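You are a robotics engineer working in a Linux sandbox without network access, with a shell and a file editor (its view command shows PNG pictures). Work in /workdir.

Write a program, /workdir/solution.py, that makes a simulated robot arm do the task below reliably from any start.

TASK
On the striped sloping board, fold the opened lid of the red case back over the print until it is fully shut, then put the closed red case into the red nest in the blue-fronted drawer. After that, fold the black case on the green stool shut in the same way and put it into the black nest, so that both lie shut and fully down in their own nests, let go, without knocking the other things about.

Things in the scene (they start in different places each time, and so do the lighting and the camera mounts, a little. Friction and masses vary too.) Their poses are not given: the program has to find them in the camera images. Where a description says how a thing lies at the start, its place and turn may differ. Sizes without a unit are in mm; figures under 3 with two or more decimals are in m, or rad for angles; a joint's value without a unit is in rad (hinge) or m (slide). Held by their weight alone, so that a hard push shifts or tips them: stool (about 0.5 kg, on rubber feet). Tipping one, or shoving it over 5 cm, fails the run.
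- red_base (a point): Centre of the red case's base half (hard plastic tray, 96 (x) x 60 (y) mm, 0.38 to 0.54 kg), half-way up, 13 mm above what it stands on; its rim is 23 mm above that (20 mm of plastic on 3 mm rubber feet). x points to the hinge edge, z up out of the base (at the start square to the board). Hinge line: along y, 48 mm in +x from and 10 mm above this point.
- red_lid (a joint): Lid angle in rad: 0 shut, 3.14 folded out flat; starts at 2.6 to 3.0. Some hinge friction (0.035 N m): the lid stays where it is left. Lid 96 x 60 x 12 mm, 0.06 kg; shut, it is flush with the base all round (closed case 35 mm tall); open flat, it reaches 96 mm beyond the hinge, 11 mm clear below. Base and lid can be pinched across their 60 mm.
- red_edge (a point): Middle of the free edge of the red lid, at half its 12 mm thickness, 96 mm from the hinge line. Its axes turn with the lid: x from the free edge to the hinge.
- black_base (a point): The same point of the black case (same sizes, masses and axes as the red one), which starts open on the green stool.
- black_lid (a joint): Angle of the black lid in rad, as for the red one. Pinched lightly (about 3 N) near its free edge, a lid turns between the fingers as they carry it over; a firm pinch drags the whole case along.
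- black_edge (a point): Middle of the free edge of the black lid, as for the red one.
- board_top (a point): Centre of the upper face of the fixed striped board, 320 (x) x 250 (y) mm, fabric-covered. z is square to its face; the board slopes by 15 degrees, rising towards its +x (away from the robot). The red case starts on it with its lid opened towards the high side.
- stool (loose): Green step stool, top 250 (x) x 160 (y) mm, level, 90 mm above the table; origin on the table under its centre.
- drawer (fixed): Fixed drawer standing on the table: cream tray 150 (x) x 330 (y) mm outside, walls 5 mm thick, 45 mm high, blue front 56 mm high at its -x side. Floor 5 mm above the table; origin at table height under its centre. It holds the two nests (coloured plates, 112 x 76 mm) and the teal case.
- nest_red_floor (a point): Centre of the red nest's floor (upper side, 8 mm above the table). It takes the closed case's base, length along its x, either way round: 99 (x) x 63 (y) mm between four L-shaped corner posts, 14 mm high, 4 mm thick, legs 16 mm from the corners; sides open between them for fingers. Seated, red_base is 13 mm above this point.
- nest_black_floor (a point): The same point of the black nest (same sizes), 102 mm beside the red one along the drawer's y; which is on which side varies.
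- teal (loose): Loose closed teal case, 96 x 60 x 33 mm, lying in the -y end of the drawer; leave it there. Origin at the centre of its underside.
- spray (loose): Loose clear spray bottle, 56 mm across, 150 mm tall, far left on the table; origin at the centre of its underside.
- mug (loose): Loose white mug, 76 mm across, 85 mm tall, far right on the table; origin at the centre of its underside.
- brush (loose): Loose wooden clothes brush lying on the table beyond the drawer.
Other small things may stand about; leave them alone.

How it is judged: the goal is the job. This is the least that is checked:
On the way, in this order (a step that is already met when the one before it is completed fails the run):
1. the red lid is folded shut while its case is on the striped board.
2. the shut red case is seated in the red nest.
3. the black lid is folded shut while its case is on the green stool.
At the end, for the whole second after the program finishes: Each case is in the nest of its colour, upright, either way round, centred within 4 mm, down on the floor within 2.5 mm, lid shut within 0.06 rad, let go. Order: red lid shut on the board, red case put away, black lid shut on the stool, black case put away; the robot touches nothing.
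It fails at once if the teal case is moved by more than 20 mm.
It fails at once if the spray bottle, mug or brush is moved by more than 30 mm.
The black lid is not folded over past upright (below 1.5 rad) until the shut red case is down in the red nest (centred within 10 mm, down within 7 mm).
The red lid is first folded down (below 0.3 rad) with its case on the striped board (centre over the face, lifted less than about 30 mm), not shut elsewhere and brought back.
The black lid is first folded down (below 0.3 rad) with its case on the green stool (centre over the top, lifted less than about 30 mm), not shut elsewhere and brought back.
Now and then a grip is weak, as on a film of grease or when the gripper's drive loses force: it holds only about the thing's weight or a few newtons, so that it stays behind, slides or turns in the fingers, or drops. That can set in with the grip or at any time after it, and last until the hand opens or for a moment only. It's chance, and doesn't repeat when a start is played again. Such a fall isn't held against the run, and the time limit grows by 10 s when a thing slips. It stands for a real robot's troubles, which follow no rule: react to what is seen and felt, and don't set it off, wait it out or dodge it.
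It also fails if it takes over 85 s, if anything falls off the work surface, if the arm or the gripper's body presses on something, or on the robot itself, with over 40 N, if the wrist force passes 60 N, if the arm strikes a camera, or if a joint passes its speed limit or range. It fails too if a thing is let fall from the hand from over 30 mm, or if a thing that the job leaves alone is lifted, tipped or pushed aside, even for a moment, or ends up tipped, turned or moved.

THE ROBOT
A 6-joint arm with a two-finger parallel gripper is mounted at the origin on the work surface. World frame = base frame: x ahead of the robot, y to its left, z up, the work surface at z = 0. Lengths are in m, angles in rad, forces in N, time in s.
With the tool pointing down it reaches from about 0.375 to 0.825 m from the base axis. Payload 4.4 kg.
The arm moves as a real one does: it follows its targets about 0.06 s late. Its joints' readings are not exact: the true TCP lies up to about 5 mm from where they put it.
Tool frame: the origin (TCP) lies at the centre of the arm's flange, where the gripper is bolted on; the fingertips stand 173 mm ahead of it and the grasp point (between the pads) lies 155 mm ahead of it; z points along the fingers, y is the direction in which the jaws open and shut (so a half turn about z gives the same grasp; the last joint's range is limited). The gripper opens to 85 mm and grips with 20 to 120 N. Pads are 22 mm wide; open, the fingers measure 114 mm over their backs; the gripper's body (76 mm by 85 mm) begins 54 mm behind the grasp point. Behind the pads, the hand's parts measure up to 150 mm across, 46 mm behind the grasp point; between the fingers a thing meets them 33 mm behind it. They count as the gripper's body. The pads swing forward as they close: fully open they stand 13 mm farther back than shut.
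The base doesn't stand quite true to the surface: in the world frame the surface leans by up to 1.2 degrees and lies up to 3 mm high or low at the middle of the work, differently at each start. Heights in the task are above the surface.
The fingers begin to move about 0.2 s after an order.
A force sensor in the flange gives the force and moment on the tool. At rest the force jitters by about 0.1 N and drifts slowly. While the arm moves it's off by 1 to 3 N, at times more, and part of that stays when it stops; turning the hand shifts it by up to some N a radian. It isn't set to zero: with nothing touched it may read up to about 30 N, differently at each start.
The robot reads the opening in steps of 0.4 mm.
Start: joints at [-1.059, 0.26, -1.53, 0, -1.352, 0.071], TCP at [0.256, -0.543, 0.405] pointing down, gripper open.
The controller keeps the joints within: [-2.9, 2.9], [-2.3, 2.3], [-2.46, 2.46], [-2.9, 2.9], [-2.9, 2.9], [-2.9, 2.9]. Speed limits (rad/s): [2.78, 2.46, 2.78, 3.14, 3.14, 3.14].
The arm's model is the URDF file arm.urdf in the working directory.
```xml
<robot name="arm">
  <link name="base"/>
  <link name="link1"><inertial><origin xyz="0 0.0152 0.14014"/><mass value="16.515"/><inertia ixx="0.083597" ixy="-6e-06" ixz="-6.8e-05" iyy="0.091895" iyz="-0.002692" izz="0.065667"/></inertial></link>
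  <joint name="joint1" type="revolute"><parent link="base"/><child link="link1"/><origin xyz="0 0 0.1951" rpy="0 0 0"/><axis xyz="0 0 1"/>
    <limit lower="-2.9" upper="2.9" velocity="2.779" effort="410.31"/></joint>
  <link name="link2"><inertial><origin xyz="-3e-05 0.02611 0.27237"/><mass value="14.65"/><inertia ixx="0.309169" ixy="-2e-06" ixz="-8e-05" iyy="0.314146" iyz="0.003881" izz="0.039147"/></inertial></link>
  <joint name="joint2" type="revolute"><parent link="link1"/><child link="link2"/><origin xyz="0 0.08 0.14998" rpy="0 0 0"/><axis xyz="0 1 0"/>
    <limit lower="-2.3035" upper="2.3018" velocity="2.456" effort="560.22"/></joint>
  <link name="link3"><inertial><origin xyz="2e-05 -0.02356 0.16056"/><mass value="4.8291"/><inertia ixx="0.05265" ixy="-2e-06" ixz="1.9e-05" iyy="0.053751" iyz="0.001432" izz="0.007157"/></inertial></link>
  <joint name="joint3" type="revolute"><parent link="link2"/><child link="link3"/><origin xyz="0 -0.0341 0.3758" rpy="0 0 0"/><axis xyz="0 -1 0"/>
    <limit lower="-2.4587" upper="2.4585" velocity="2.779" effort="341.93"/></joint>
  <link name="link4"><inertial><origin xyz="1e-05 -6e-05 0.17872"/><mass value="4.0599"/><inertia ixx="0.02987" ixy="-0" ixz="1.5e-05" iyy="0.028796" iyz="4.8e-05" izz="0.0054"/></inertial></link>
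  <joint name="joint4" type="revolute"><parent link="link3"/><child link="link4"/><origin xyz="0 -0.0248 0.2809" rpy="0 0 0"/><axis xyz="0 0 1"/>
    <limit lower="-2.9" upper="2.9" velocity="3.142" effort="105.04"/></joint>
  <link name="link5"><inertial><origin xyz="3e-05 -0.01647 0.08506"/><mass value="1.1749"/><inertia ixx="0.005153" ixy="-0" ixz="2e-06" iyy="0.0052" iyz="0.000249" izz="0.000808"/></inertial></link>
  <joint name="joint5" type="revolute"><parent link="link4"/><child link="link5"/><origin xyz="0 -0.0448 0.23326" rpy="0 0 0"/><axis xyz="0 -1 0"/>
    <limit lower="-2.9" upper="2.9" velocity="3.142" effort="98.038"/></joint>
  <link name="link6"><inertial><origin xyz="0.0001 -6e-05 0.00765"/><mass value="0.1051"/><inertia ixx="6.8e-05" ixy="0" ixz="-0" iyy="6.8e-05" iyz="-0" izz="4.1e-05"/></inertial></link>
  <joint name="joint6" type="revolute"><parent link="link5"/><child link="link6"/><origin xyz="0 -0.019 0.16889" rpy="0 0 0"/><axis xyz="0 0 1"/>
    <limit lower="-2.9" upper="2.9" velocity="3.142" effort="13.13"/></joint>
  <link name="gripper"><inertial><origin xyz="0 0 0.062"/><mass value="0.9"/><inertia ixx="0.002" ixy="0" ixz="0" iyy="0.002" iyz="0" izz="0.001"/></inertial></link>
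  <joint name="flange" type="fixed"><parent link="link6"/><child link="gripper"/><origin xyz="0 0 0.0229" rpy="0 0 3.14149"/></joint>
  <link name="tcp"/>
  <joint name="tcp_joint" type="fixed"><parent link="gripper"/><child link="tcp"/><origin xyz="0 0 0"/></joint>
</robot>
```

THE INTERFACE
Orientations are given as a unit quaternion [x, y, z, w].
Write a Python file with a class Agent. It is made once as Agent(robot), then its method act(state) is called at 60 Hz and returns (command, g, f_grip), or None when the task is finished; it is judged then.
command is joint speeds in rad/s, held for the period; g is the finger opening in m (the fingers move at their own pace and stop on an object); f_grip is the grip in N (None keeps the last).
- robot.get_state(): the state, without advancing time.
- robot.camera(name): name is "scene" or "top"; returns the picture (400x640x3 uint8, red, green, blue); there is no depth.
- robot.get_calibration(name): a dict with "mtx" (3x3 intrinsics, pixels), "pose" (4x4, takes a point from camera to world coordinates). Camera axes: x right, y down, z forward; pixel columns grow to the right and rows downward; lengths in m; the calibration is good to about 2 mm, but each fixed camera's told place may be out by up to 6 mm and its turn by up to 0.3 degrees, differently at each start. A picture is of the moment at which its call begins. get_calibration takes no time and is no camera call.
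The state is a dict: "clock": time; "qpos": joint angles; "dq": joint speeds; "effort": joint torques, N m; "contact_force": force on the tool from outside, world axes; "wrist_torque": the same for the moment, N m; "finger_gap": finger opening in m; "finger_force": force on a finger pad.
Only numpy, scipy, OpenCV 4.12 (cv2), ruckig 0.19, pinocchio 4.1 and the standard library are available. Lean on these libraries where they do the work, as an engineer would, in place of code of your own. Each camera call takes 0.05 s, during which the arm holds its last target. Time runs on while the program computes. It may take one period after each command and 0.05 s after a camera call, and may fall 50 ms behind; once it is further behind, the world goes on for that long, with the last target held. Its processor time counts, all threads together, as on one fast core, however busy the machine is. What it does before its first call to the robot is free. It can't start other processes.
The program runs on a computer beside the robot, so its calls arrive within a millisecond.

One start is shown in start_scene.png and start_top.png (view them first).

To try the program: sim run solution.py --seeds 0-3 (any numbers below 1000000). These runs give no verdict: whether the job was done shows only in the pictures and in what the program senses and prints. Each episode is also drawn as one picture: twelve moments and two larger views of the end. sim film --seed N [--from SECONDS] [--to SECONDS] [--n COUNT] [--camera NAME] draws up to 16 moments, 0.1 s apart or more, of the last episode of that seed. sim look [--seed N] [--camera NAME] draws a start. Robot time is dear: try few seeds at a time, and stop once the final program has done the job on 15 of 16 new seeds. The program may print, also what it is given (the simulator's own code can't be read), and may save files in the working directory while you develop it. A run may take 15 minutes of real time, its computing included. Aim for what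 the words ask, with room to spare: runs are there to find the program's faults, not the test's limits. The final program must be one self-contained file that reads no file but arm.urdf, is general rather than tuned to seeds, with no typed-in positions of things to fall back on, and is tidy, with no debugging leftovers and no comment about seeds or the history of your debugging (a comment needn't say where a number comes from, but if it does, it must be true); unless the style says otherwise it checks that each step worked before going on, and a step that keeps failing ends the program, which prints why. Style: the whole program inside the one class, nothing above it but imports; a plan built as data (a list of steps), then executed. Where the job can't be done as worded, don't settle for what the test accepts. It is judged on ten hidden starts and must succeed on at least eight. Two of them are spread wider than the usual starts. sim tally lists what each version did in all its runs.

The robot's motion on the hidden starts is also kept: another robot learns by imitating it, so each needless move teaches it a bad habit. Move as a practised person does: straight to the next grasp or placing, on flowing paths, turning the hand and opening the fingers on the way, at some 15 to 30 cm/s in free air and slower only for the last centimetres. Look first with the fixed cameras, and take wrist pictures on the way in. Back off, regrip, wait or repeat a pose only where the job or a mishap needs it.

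View /workdir/start_scene.png

View /workdir/start_top.png

```bash
cd /workdir; ls -la; cat arm.urdf | head -50; sim --help; nproc; python3 -V
```

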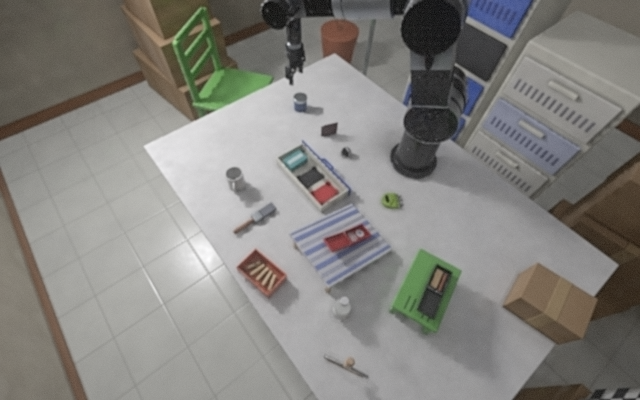

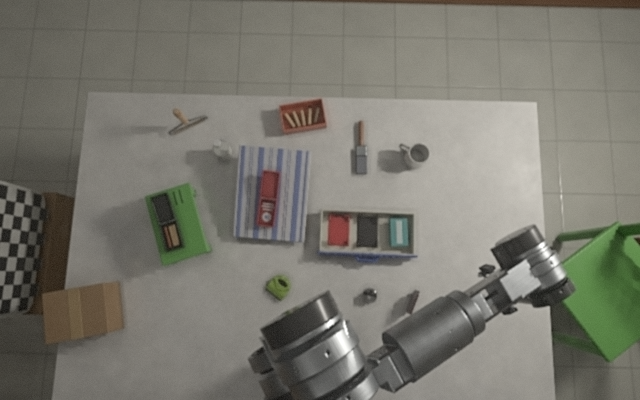

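```text
total 668
drwxr-xr-x  3 agent agent   4096 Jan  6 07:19 .
drwxr-xr-x 23 root  root    4096 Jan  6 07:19 ..
-rw-r--r--  1 agent agent   3034 Jan  1  1970 arm.urdf
drwxr-xr-x  2 agent agent   4096 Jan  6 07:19 pics
-rw-r--r--  1 agent agent 342047 Jan  1  1970 start_scene.png
-rw-r--r--  1 agent agent 322640 Jan  1  1970 start_top.png
<robot name="arm">
  <link name="base"/>
  <link name="link1"><inertial><origin xyz="0 0.0152 0.14014"/><mass value="16.515"/><inertia ixx="0.083597" ixy="-6e-06" ixz="-6.8e-05" iyy="0.091895" iyz="-0.002692" izz="0.065667"/></inertial></link>
  <joint name="joint1" type="revolute"><parent link="base"/><child link="link1"/><origin xyz="0 0 0.1951" rpy="0 0 0"/><axis xyz="0 0 1"/>
    <limit lower="-2.9" upper="2.9" velocity="2.779" effort="410.31"/></joint>
  <link name="link2"><inertial><origin xyz="-3e-05 0.02611 0.27237"/><mass value="14.65"/><inertia ixx="0.309169" ixy="-2e-06" ixz="-8e-05" iyy="0.314146" iyz="0.003881" izz="0.039147"/></inertial></link>
  <joint name="joint2" type="revolute"><parent link="link1"/><child link="link2"/><origin xyz="0 0.08 0.14998" rpy="0 0 0"/><axis xyz="0 1 0"/>
    <limit lower="-2.3035" upper="2.3018" velocity="2.456" effort="560.22"/></joint>
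  <link name="link3"><inertial><origin xyz="2e-05 -0.02356 0.16056"/><mass value="4.8291"/><inertia ixx="0.05265" ixy="-2e-06" ixz="1.9e-05" iyy="0.053751" iyz="0.001432" izz="0.007157"/></inertial></link>
  <joint name="joint3" type="revolute"><parent link="link2"/><child link="link3"/><origin xyz="0 -0.0341 0.3758" rpy="0 0 0"/><axis xyz="0 -1 0"/>
    <limit lower="-2.4587" upper="2.4585" velocity="2.779" effort="341.93"/></joint>
  <link name="link4"><inertial><origin xyz="1e-05 -6e-05 0.17872"/><mass value="4.0599"/><inertia ixx="0.02987" ixy="-0" ixz="1.5e-05" iyy="0.028796" iyz="4.8e-05" izz="0.0054"/></inertial></link>
  <joint name="joint4" type="revolute"><parent link="link3"/><child link="link4"/><origin xyz="0 -0.0248 0.2809" rpy="0 0 0"/><axis xyz="0 0 1"/>
    <limit lower="-2.9" upper="2.9" velocity="3.142" effort="105.04"/></joint>
  <link name="link5"><inertial><origin xyz="3e-05 -0.01647 0.08506"/><mass value="1.1749"/><inertia ixx="0.005153" ixy="-0" ixz="2e-06" iyy="0.0052" iyz="0.000249" izz="0.000808"/></inertial></link>
  <joint name="joint5" type="revolute"><parent link="link4"/><child link="link5"/><origin xyz="0 -0.0448 0.23326" rpy="0 0 0"/><axis xyz="0 -1 0"/>
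    <limit lower="-2.9" upper="2.9" velocity="3.142" effort="98.038"/></joint>
  <link name="link6"><inertial><origin xyz="0.0001 -6e-05 0.00765"/><mass value="0.1051"/><inertia ixx="6.8e-05" ixy="0" ixz="-0" iyy="6.8e-05" iyz="-0" izz="4.1e-05"/></inertial></link>
  <joint name="joint6" type="revolute"><parent link="link5"/><child link="link6"/><origin xyz="0 -0.019 0.16889" rpy="0 0 0"/><axis xyz="0 0 1"/>
    <limit lower="-2.9" upper="2.9" velocity="3.142" effort="13.13"/></joint>
  <link name="gripper"><inertial><origin xyz="0 0 0.062"/><mass value="0.9"/><inertia ixx="0.002" ixy="0" ixz="0" iyy="0.002" iyz="0" izz="0.001"/></inertial></link>
  <joint name="flange" type="fixed"><parent link="link6"/><child link="gripper"/><origin xyz="0 0 0.0229" rpy="0 0 3.14149"/></joint>
  <link name="tcp"/>
  <joint name="tcp_joint" type="fixed"><parent link="gripper"/><child link="tcp"/><origin xyz="0 0 0"/></joint>
</robot>usage: sim [-h] {run,look,film,tally} ...

positional arguments:
  {run,look,film,tally}

options:
  -h, --help            show this help message and exit
4
Python 3.13.15
```

```bash
cd /workdir; for c in run look film tally; do sim $c -h; done; ls pics; python3 -c "import matplotlib" ; pip list 2>/dev/null
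cat > cap.py <<'E'
import numpy as np, cv2, pickle, time, os
class Agent:
    def __init__(s, robot):
        s.r=robot
        d={}
        for n in ("scene","top"):
            d[n]=[robot.camera(n) for _ in range(4)]
            d[n+"_cal"]=robot.get_calibration(n)
        d["state"]=robot.get_state()
        os.makedirs("data",exist_ok=True)
        k=len(os.listdir("data"))
        pickle.dump(d,open(f"data/c{time.time_ns()}.pkl","wb"))
        print(d["scene_cal"],d["top_cal"],d["state"], [a for a in dir(robot) if not a.startswith('_')])
    def act(s,st): return None
E
sim run cap.py --seeds 0-0; ls data pics
```

```text
usage: sim run [-h] [--seeds SEEDS] [--film] program

positional arguments:
  program

options:
  -h, --help     show this help message and exit
  --seeds SEEDS
  --film
usage: sim look [-h] [--seed SEED] [--camera CAMERA]

options:
  -h, --help       show this help message and exit
  --seed SEED
  --camera CAMERA
usage: sim film [-h] [--seed SEED] [--from START] [--to STOP] [--n N]
                [--camera CAMERA]

options:
  -h, --help       show this help message and exit
  --seed SEED
  --from START
  --to STOP
  --n N
  --camera CAMERA
usage: sim tally [-h] [program]

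positional arguments:
  program

options:
  -h, --help  show this help message and exit
seed 0: ran (1.7 s)
  peaks (forces smoothed over 0.04 s; joint_speed as a share of its limit): {'wrist_N': 0.03, 'joint_speed': 0.0}
  printed:
    {'mtx': array([[327.13307895,   0.        , 311.38658664],
           [  0.        , 327.13307895, 202.34024579],
           [  0.        ,   0.        ,   1.        ]]), 'pose': array([[-0.74891439,  0.56517466, -0.34598387,  0.98626161],
           [ 0.66248928,  0.65064539, -0.37117183,  0.4370463 ],
           [ 0.0153359 , -0.50718653, -0.86169985,  1.20933551],
           [ 0.        ,  0.        ,  0.        ,  1.        ]])} {'mtx': array([[441.32092534,   0.        , 316.25621555],
           [  0.        , 441.32092534, 192.93097279],
           [  0.        ,   0.        ,   1.        ]]), 'pose': array([[-0.00730007, -0.98330491,  0.18181902,  0.28992152],
           [-0.99992077,  0.00904259,  0.00875667, -0.06616208],
           [-0.01025459, -0.18174069, -0.98329302,  1.58780277],
           [ 0.        ,  0.        ,  0.        ,  1.        ]])} {'clock': 0.4, 'qpos': array([-1.05878483e+00,  2.60493781e-01, -1.53045188e+00,  5.85843193e-05,
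           -1.35172417e+00,  7.13197455e-02]), 'dq': array([ 0.0004168 , -0.00205861,  0.00199465,  0.00041082, -0.00044739,
            0.00031047]), 'effort': array([-4.49194378e-01, -7.85139827e+01,  3.60336450e+01, -1.34969544e+00,
            1.72973853e-02, -9.33507245e-03]), 'contact_force': array([ 2.37212362,  4.34165683, -7.00090072]), 'wrist_torque': array([ 0.13589798, -0.01136827,  0.03766959]), 'finger_force': 0.0, 'finger_gap': 0.08552699999999999} ['MotionError', 'camera', 'get_calibration', 'get_state']
1 run
data:
c1799219985914838381.pkl

pics:
Traceback (most recent call last):
  File "<string>", line 1, in <module>
    import matplotlib
ModuleNotFoundError: No module named 'matplotlib'
```

```bash
cd /workdir; sim look --seed 1; sim look --seed 1 --camera top; sim look --seed 1 --camera foo; ls -la pics; sim run cap.py --seeds 1-23 | grep -c ran; ls data | wc -l; sim tally
```

```text
picture: /workdir/pics/look_1.png
picture: /workdir/pics/look_2.png
total 668
drwxr-xr-x 2 agent agent   4096 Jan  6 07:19 .
drwxr-xr-x 4 agent agent   4096 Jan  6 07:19 ..
-rw-r--r-- 1 agent agent 347905 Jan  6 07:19 look_1.png
-rw-r--r-- 1 agent agent 325268 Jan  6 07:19 look_2.png
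23
24
version 1, cap.py: 24 runs, on seeds 0-23; peak wrist force 0 N, highest fall 0 mm, largest shift of a thing to be left alone 0 mm
The program as it stands hasn't run.
refused: cameras: scene, top
```

```bash
cd /workdir; cat > common.py <<'E'
import numpy as np, cv2, pickle, glob
def load():
    return [pickle.load(open(f,'rb')) for f in sorted(glob.glob('data/c*.pkl'))]
def proj(cal,P):
    T=np.linalg.inv(cal['pose']); p=P@T[:3,:3].T+T[:3,3]; u=p@cal['mtx'].T; return u[...,:2]/u[...,2:]
def ortho(img,cal,x0,x1,y0,y1,z,res):
    X,Y=np.meshgrid(np.arange(x1,x0,-res),np.arange(y1,y0,-res),indexing='ij')
    uv=proj(cal,np.stack([X,Y,0*X+z],-1)).astype(np.float32)
    return cv2.remap(img,uv[...,0],uv[...,1],cv2.INTER_CUBIC)
def save(n,im): cv2.imwrite(n,np.clip(im,0,255).astype(np.uint8)[...,::-1])
E
python3 -c "
from common import *
D=load()
for k in range(2):
  ims=[]
  for i,d in enumerate(D[k*12:k*12+12]):
    im=ortho(np.mean(d['top'],0).astype(np.float32),d['top_cal'],0.15,0.95,-0.5,0.75,0.05,0.002)
    cv2.putText(im,str(i+k*12),(5,20),0,0.7,(255,255,0),2); ims.append(im[:400,:625])
  save(f'm{k}.png',np.vstack([np.hstack(ims[r*3:r*3+3]) for r in range(4)]))
for d in D: print(d['top_cal']['pose'][:3,3].round(2),d['scene_cal']['pose'][:3,3].round(2),d['top_cal']['mtx'][0,0].round(),d['scene_cal']['mtx'][0,0].round(), np.std(np.array(d['top'],float),0).mean())
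"
```

View /workdir/m0.png

View /workdir/m1.png

```text
[ 0.29 -0.07  1.59] [0.99 0.44 1.21] 441.0 327.0 1.3943593184758325
[ 0.3  -0.04  1.61] [1.01 0.43 1.16] 441.0 327.0 1.4494028480979075
[ 0.28 -0.04  1.61] [1.   0.44 1.19] 441.0 327.0 1.6460641746175722
[ 0.26 -0.05  1.6 ] [0.98 0.43 1.2 ] 441.0 327.0 1.46136493775338
[ 0.29 -0.05  1.62] [1.02 0.47 1.18] 441.0 327.0 1.4965113716282243
[ 0.28 -0.05  1.6 ] [0.99 0.42 1.19] 441.0 327.0 1.5993445173888998
[ 0.33 -0.06  1.61] [1.   0.44 1.19] 441.0 327.0 1.6961733282538325
[ 0.31 -0.03  1.6 ] [1.03 0.45 1.16] 441.0 327.0 1.8054261852024884
[ 0.25 -0.07  1.59] [0.97 0.41 1.18] 441.0 327.0 1.4648396558712586
[ 0.3  -0.03  1.61] [1.01 0.47 1.16] 441.0 327.0 1.453609996753788
[ 0.33 -0.06  1.62] [1.01 0.45 1.18] 441.0 327.0 1.6216267871181504
[ 0.27 -0.04  1.61] [0.97 0.47 1.18] 441.0 327.0 1.4684580612963078
[ 0.27 -0.02  1.6 ] [0.98 0.47 1.2 ] 441.0 327.0 1.4174531832232502
[ 0.32 -0.05  1.62] [1.02 0.45 1.19] 441.0 327.0 1.5603144514308733
[ 0.29 -0.03  1.6 ] [0.99 0.45 1.18] 441.0 327.0 1.6191206481792688
[ 0.29 -0.05  1.61] [1.01 0.46 1.17] 441.0 327.0 1.3838719429971122
[ 0.27 -0.06  1.61] [0.98 0.41 1.18] 441.0 327.0 1.3753870203010201
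[ 0.3  -0.05  1.6 ] [0.99 0.42 1.2 ] 441.0 327.0 1.475098148148288
[ 0.27 -0.06  1.61] [0.98 0.45 1.18] 441.0 327.0 1.4626402155419098
[ 0.29 -0.06  1.6 ] [1.   0.43 1.19] 441.0 327.0 1.575400105528251
[ 0.29 -0.    1.61] [0.98 0.45 1.2 ] 441.0 327.0 1.562249546072953
[ 0.33 -0.01  1.6 ] [1.01 0.44 1.19] 441.0 327.0 1.6034323845594427
[ 0.29 -0.04  1.58] [1.01 0.47 1.19] 441.0 327.0 1.4330486486158325
[ 0.28 -0.02  1.62] [0.98 0.47 1.18] 441.0 327.0 1.5201375042627685
```

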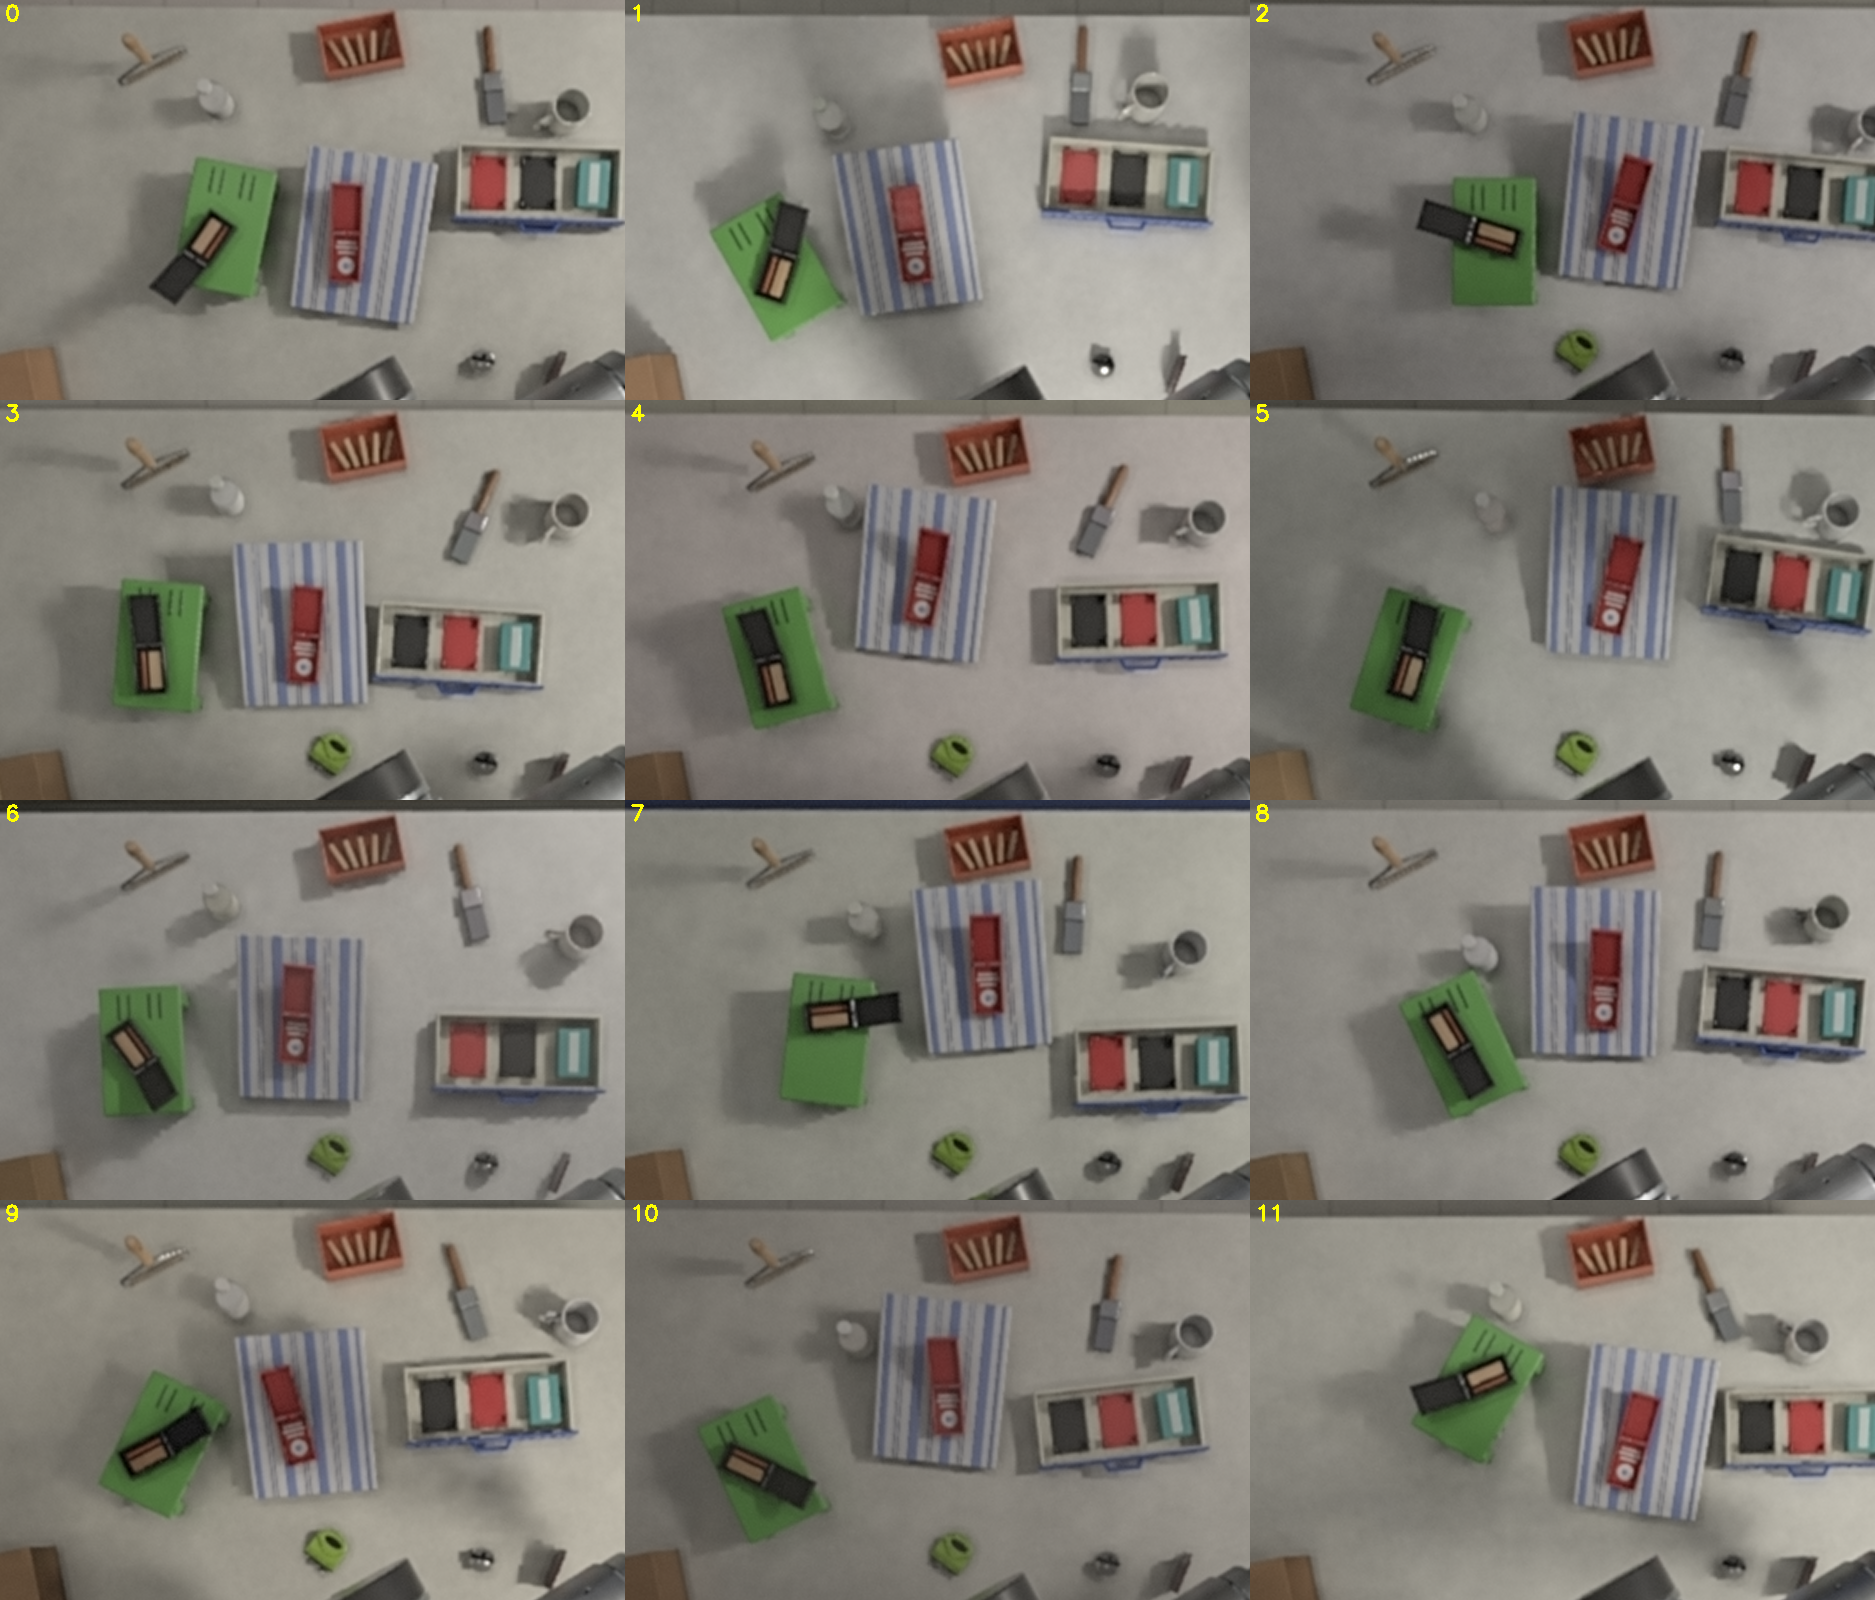

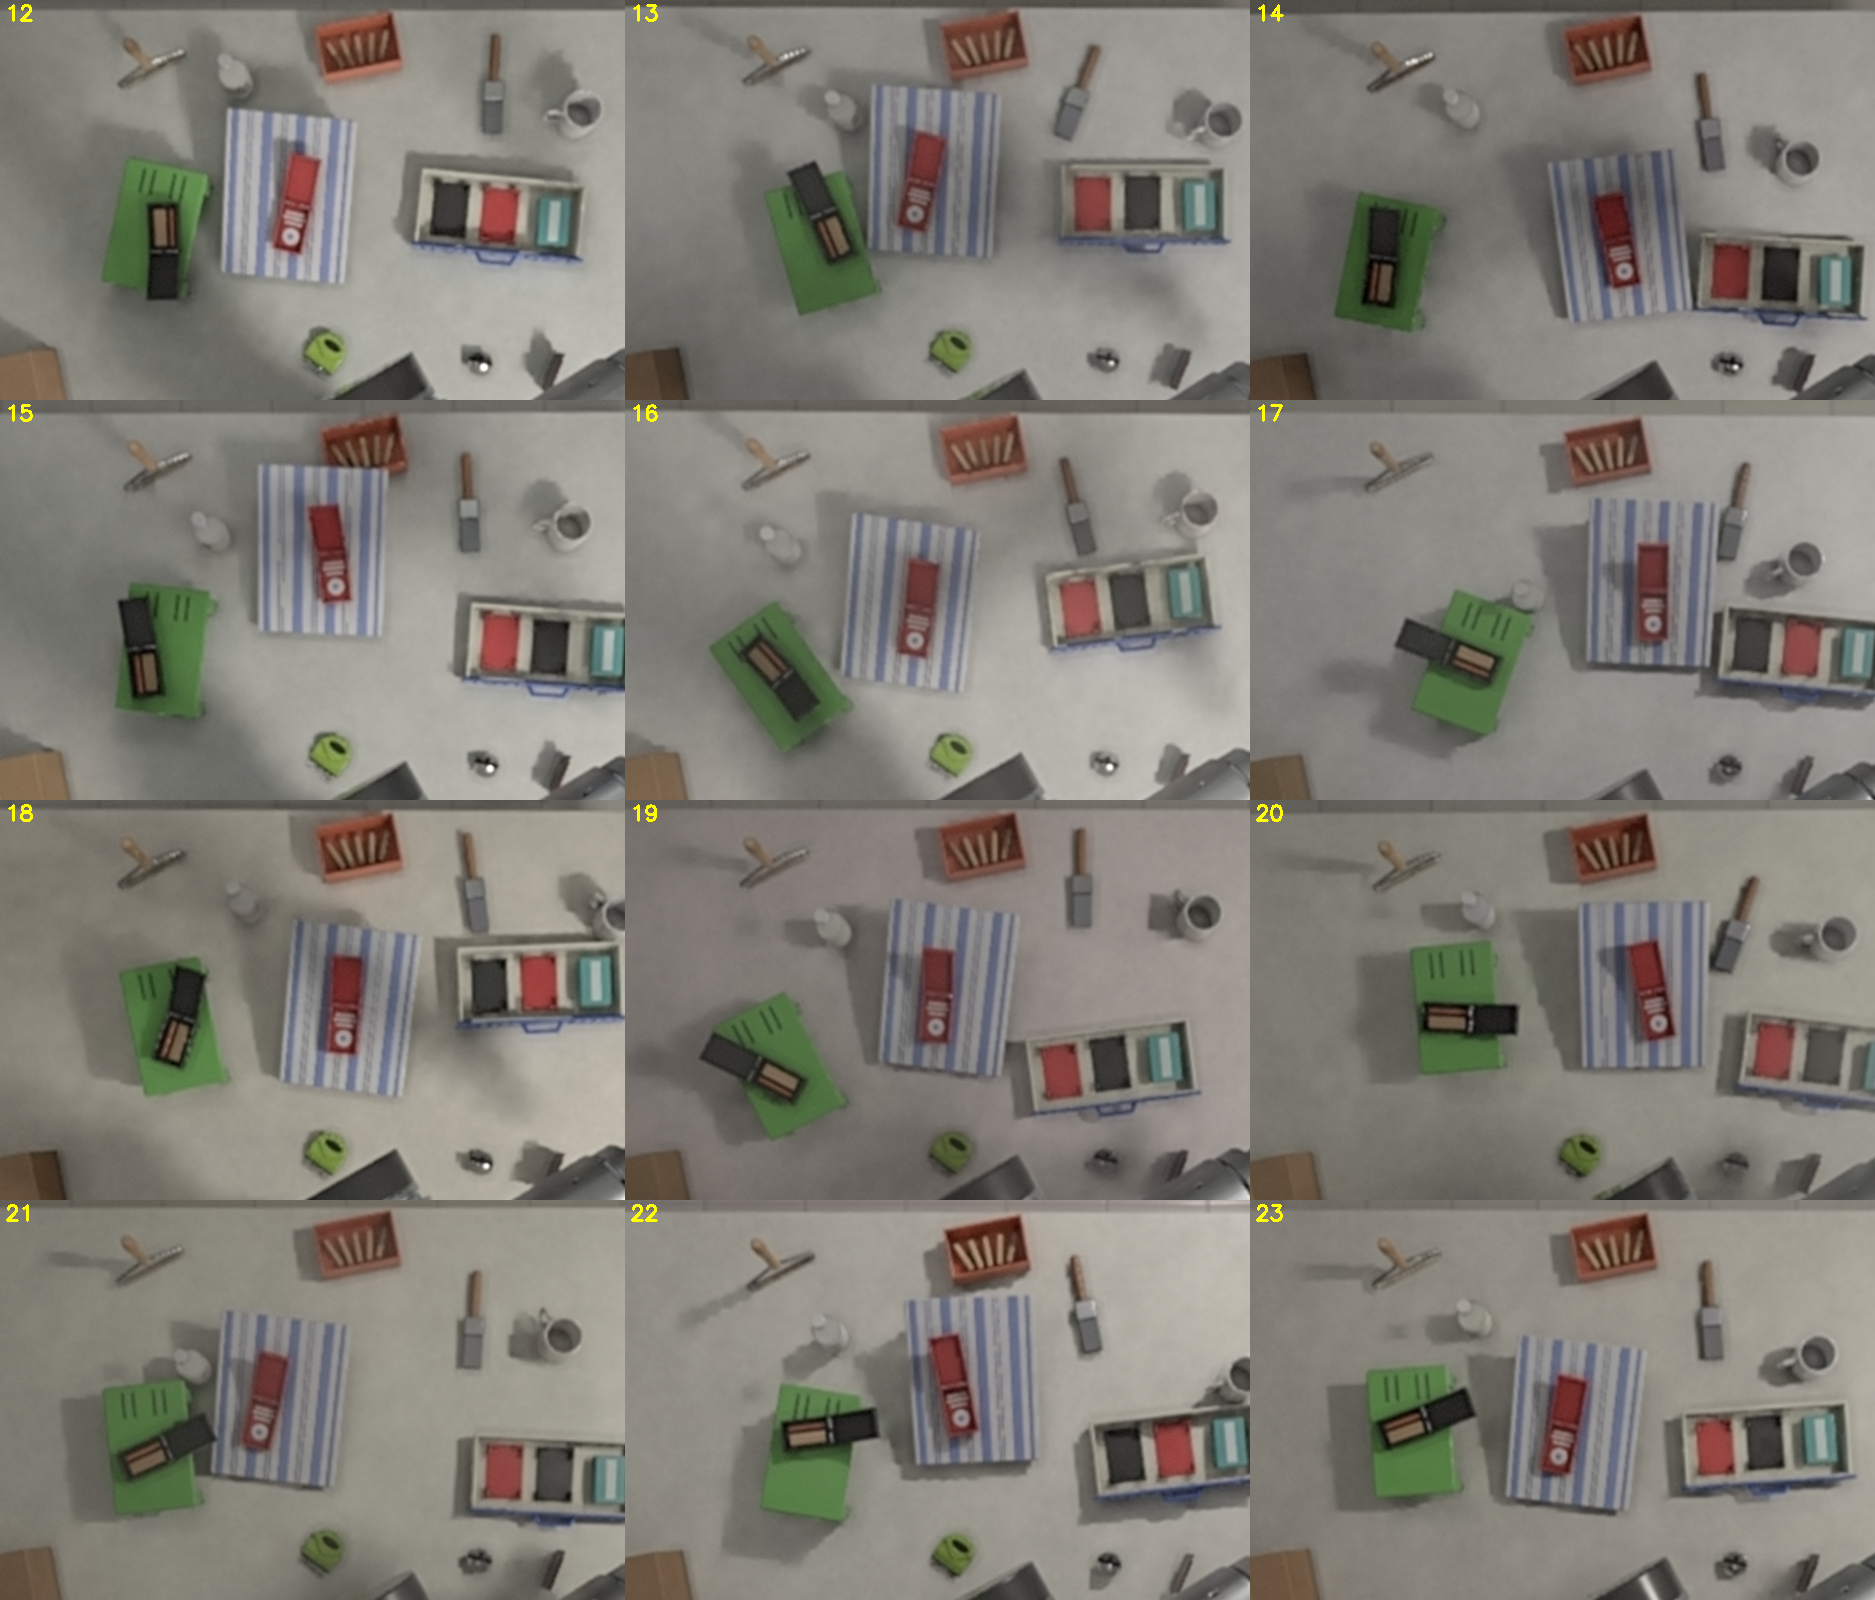

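```bash
cd /workdir; python3 -c "
from common import *
D=load()
rows=[]
for i in (0,4,7):
  d=D[i]; r=[]
  for c in ('top','scene'):
    im=np.mean(d[c],0).astype(np.float32)
    uv=proj(d[c+'_cal'],np.array([0.55,0.12,0.05])).astype(int)
    w,h=(160,70) if c=='top' else (110,90)
    cr=im[uv[1]-h:uv[1]+h,uv[0]-w:uv[0]+w]
    r.append(cv2.resize(cr,None,fx=6,fy=6,interpolation=cv2.INTER_CUBIC))
  save(f'z{i}t.png',r[0]*1.3); save(f'z{i}s.png',r[1]*1.3)
"
```

View /workdir/z4t.png

View /workdir/z4s.png

View /workdir/z7s.png

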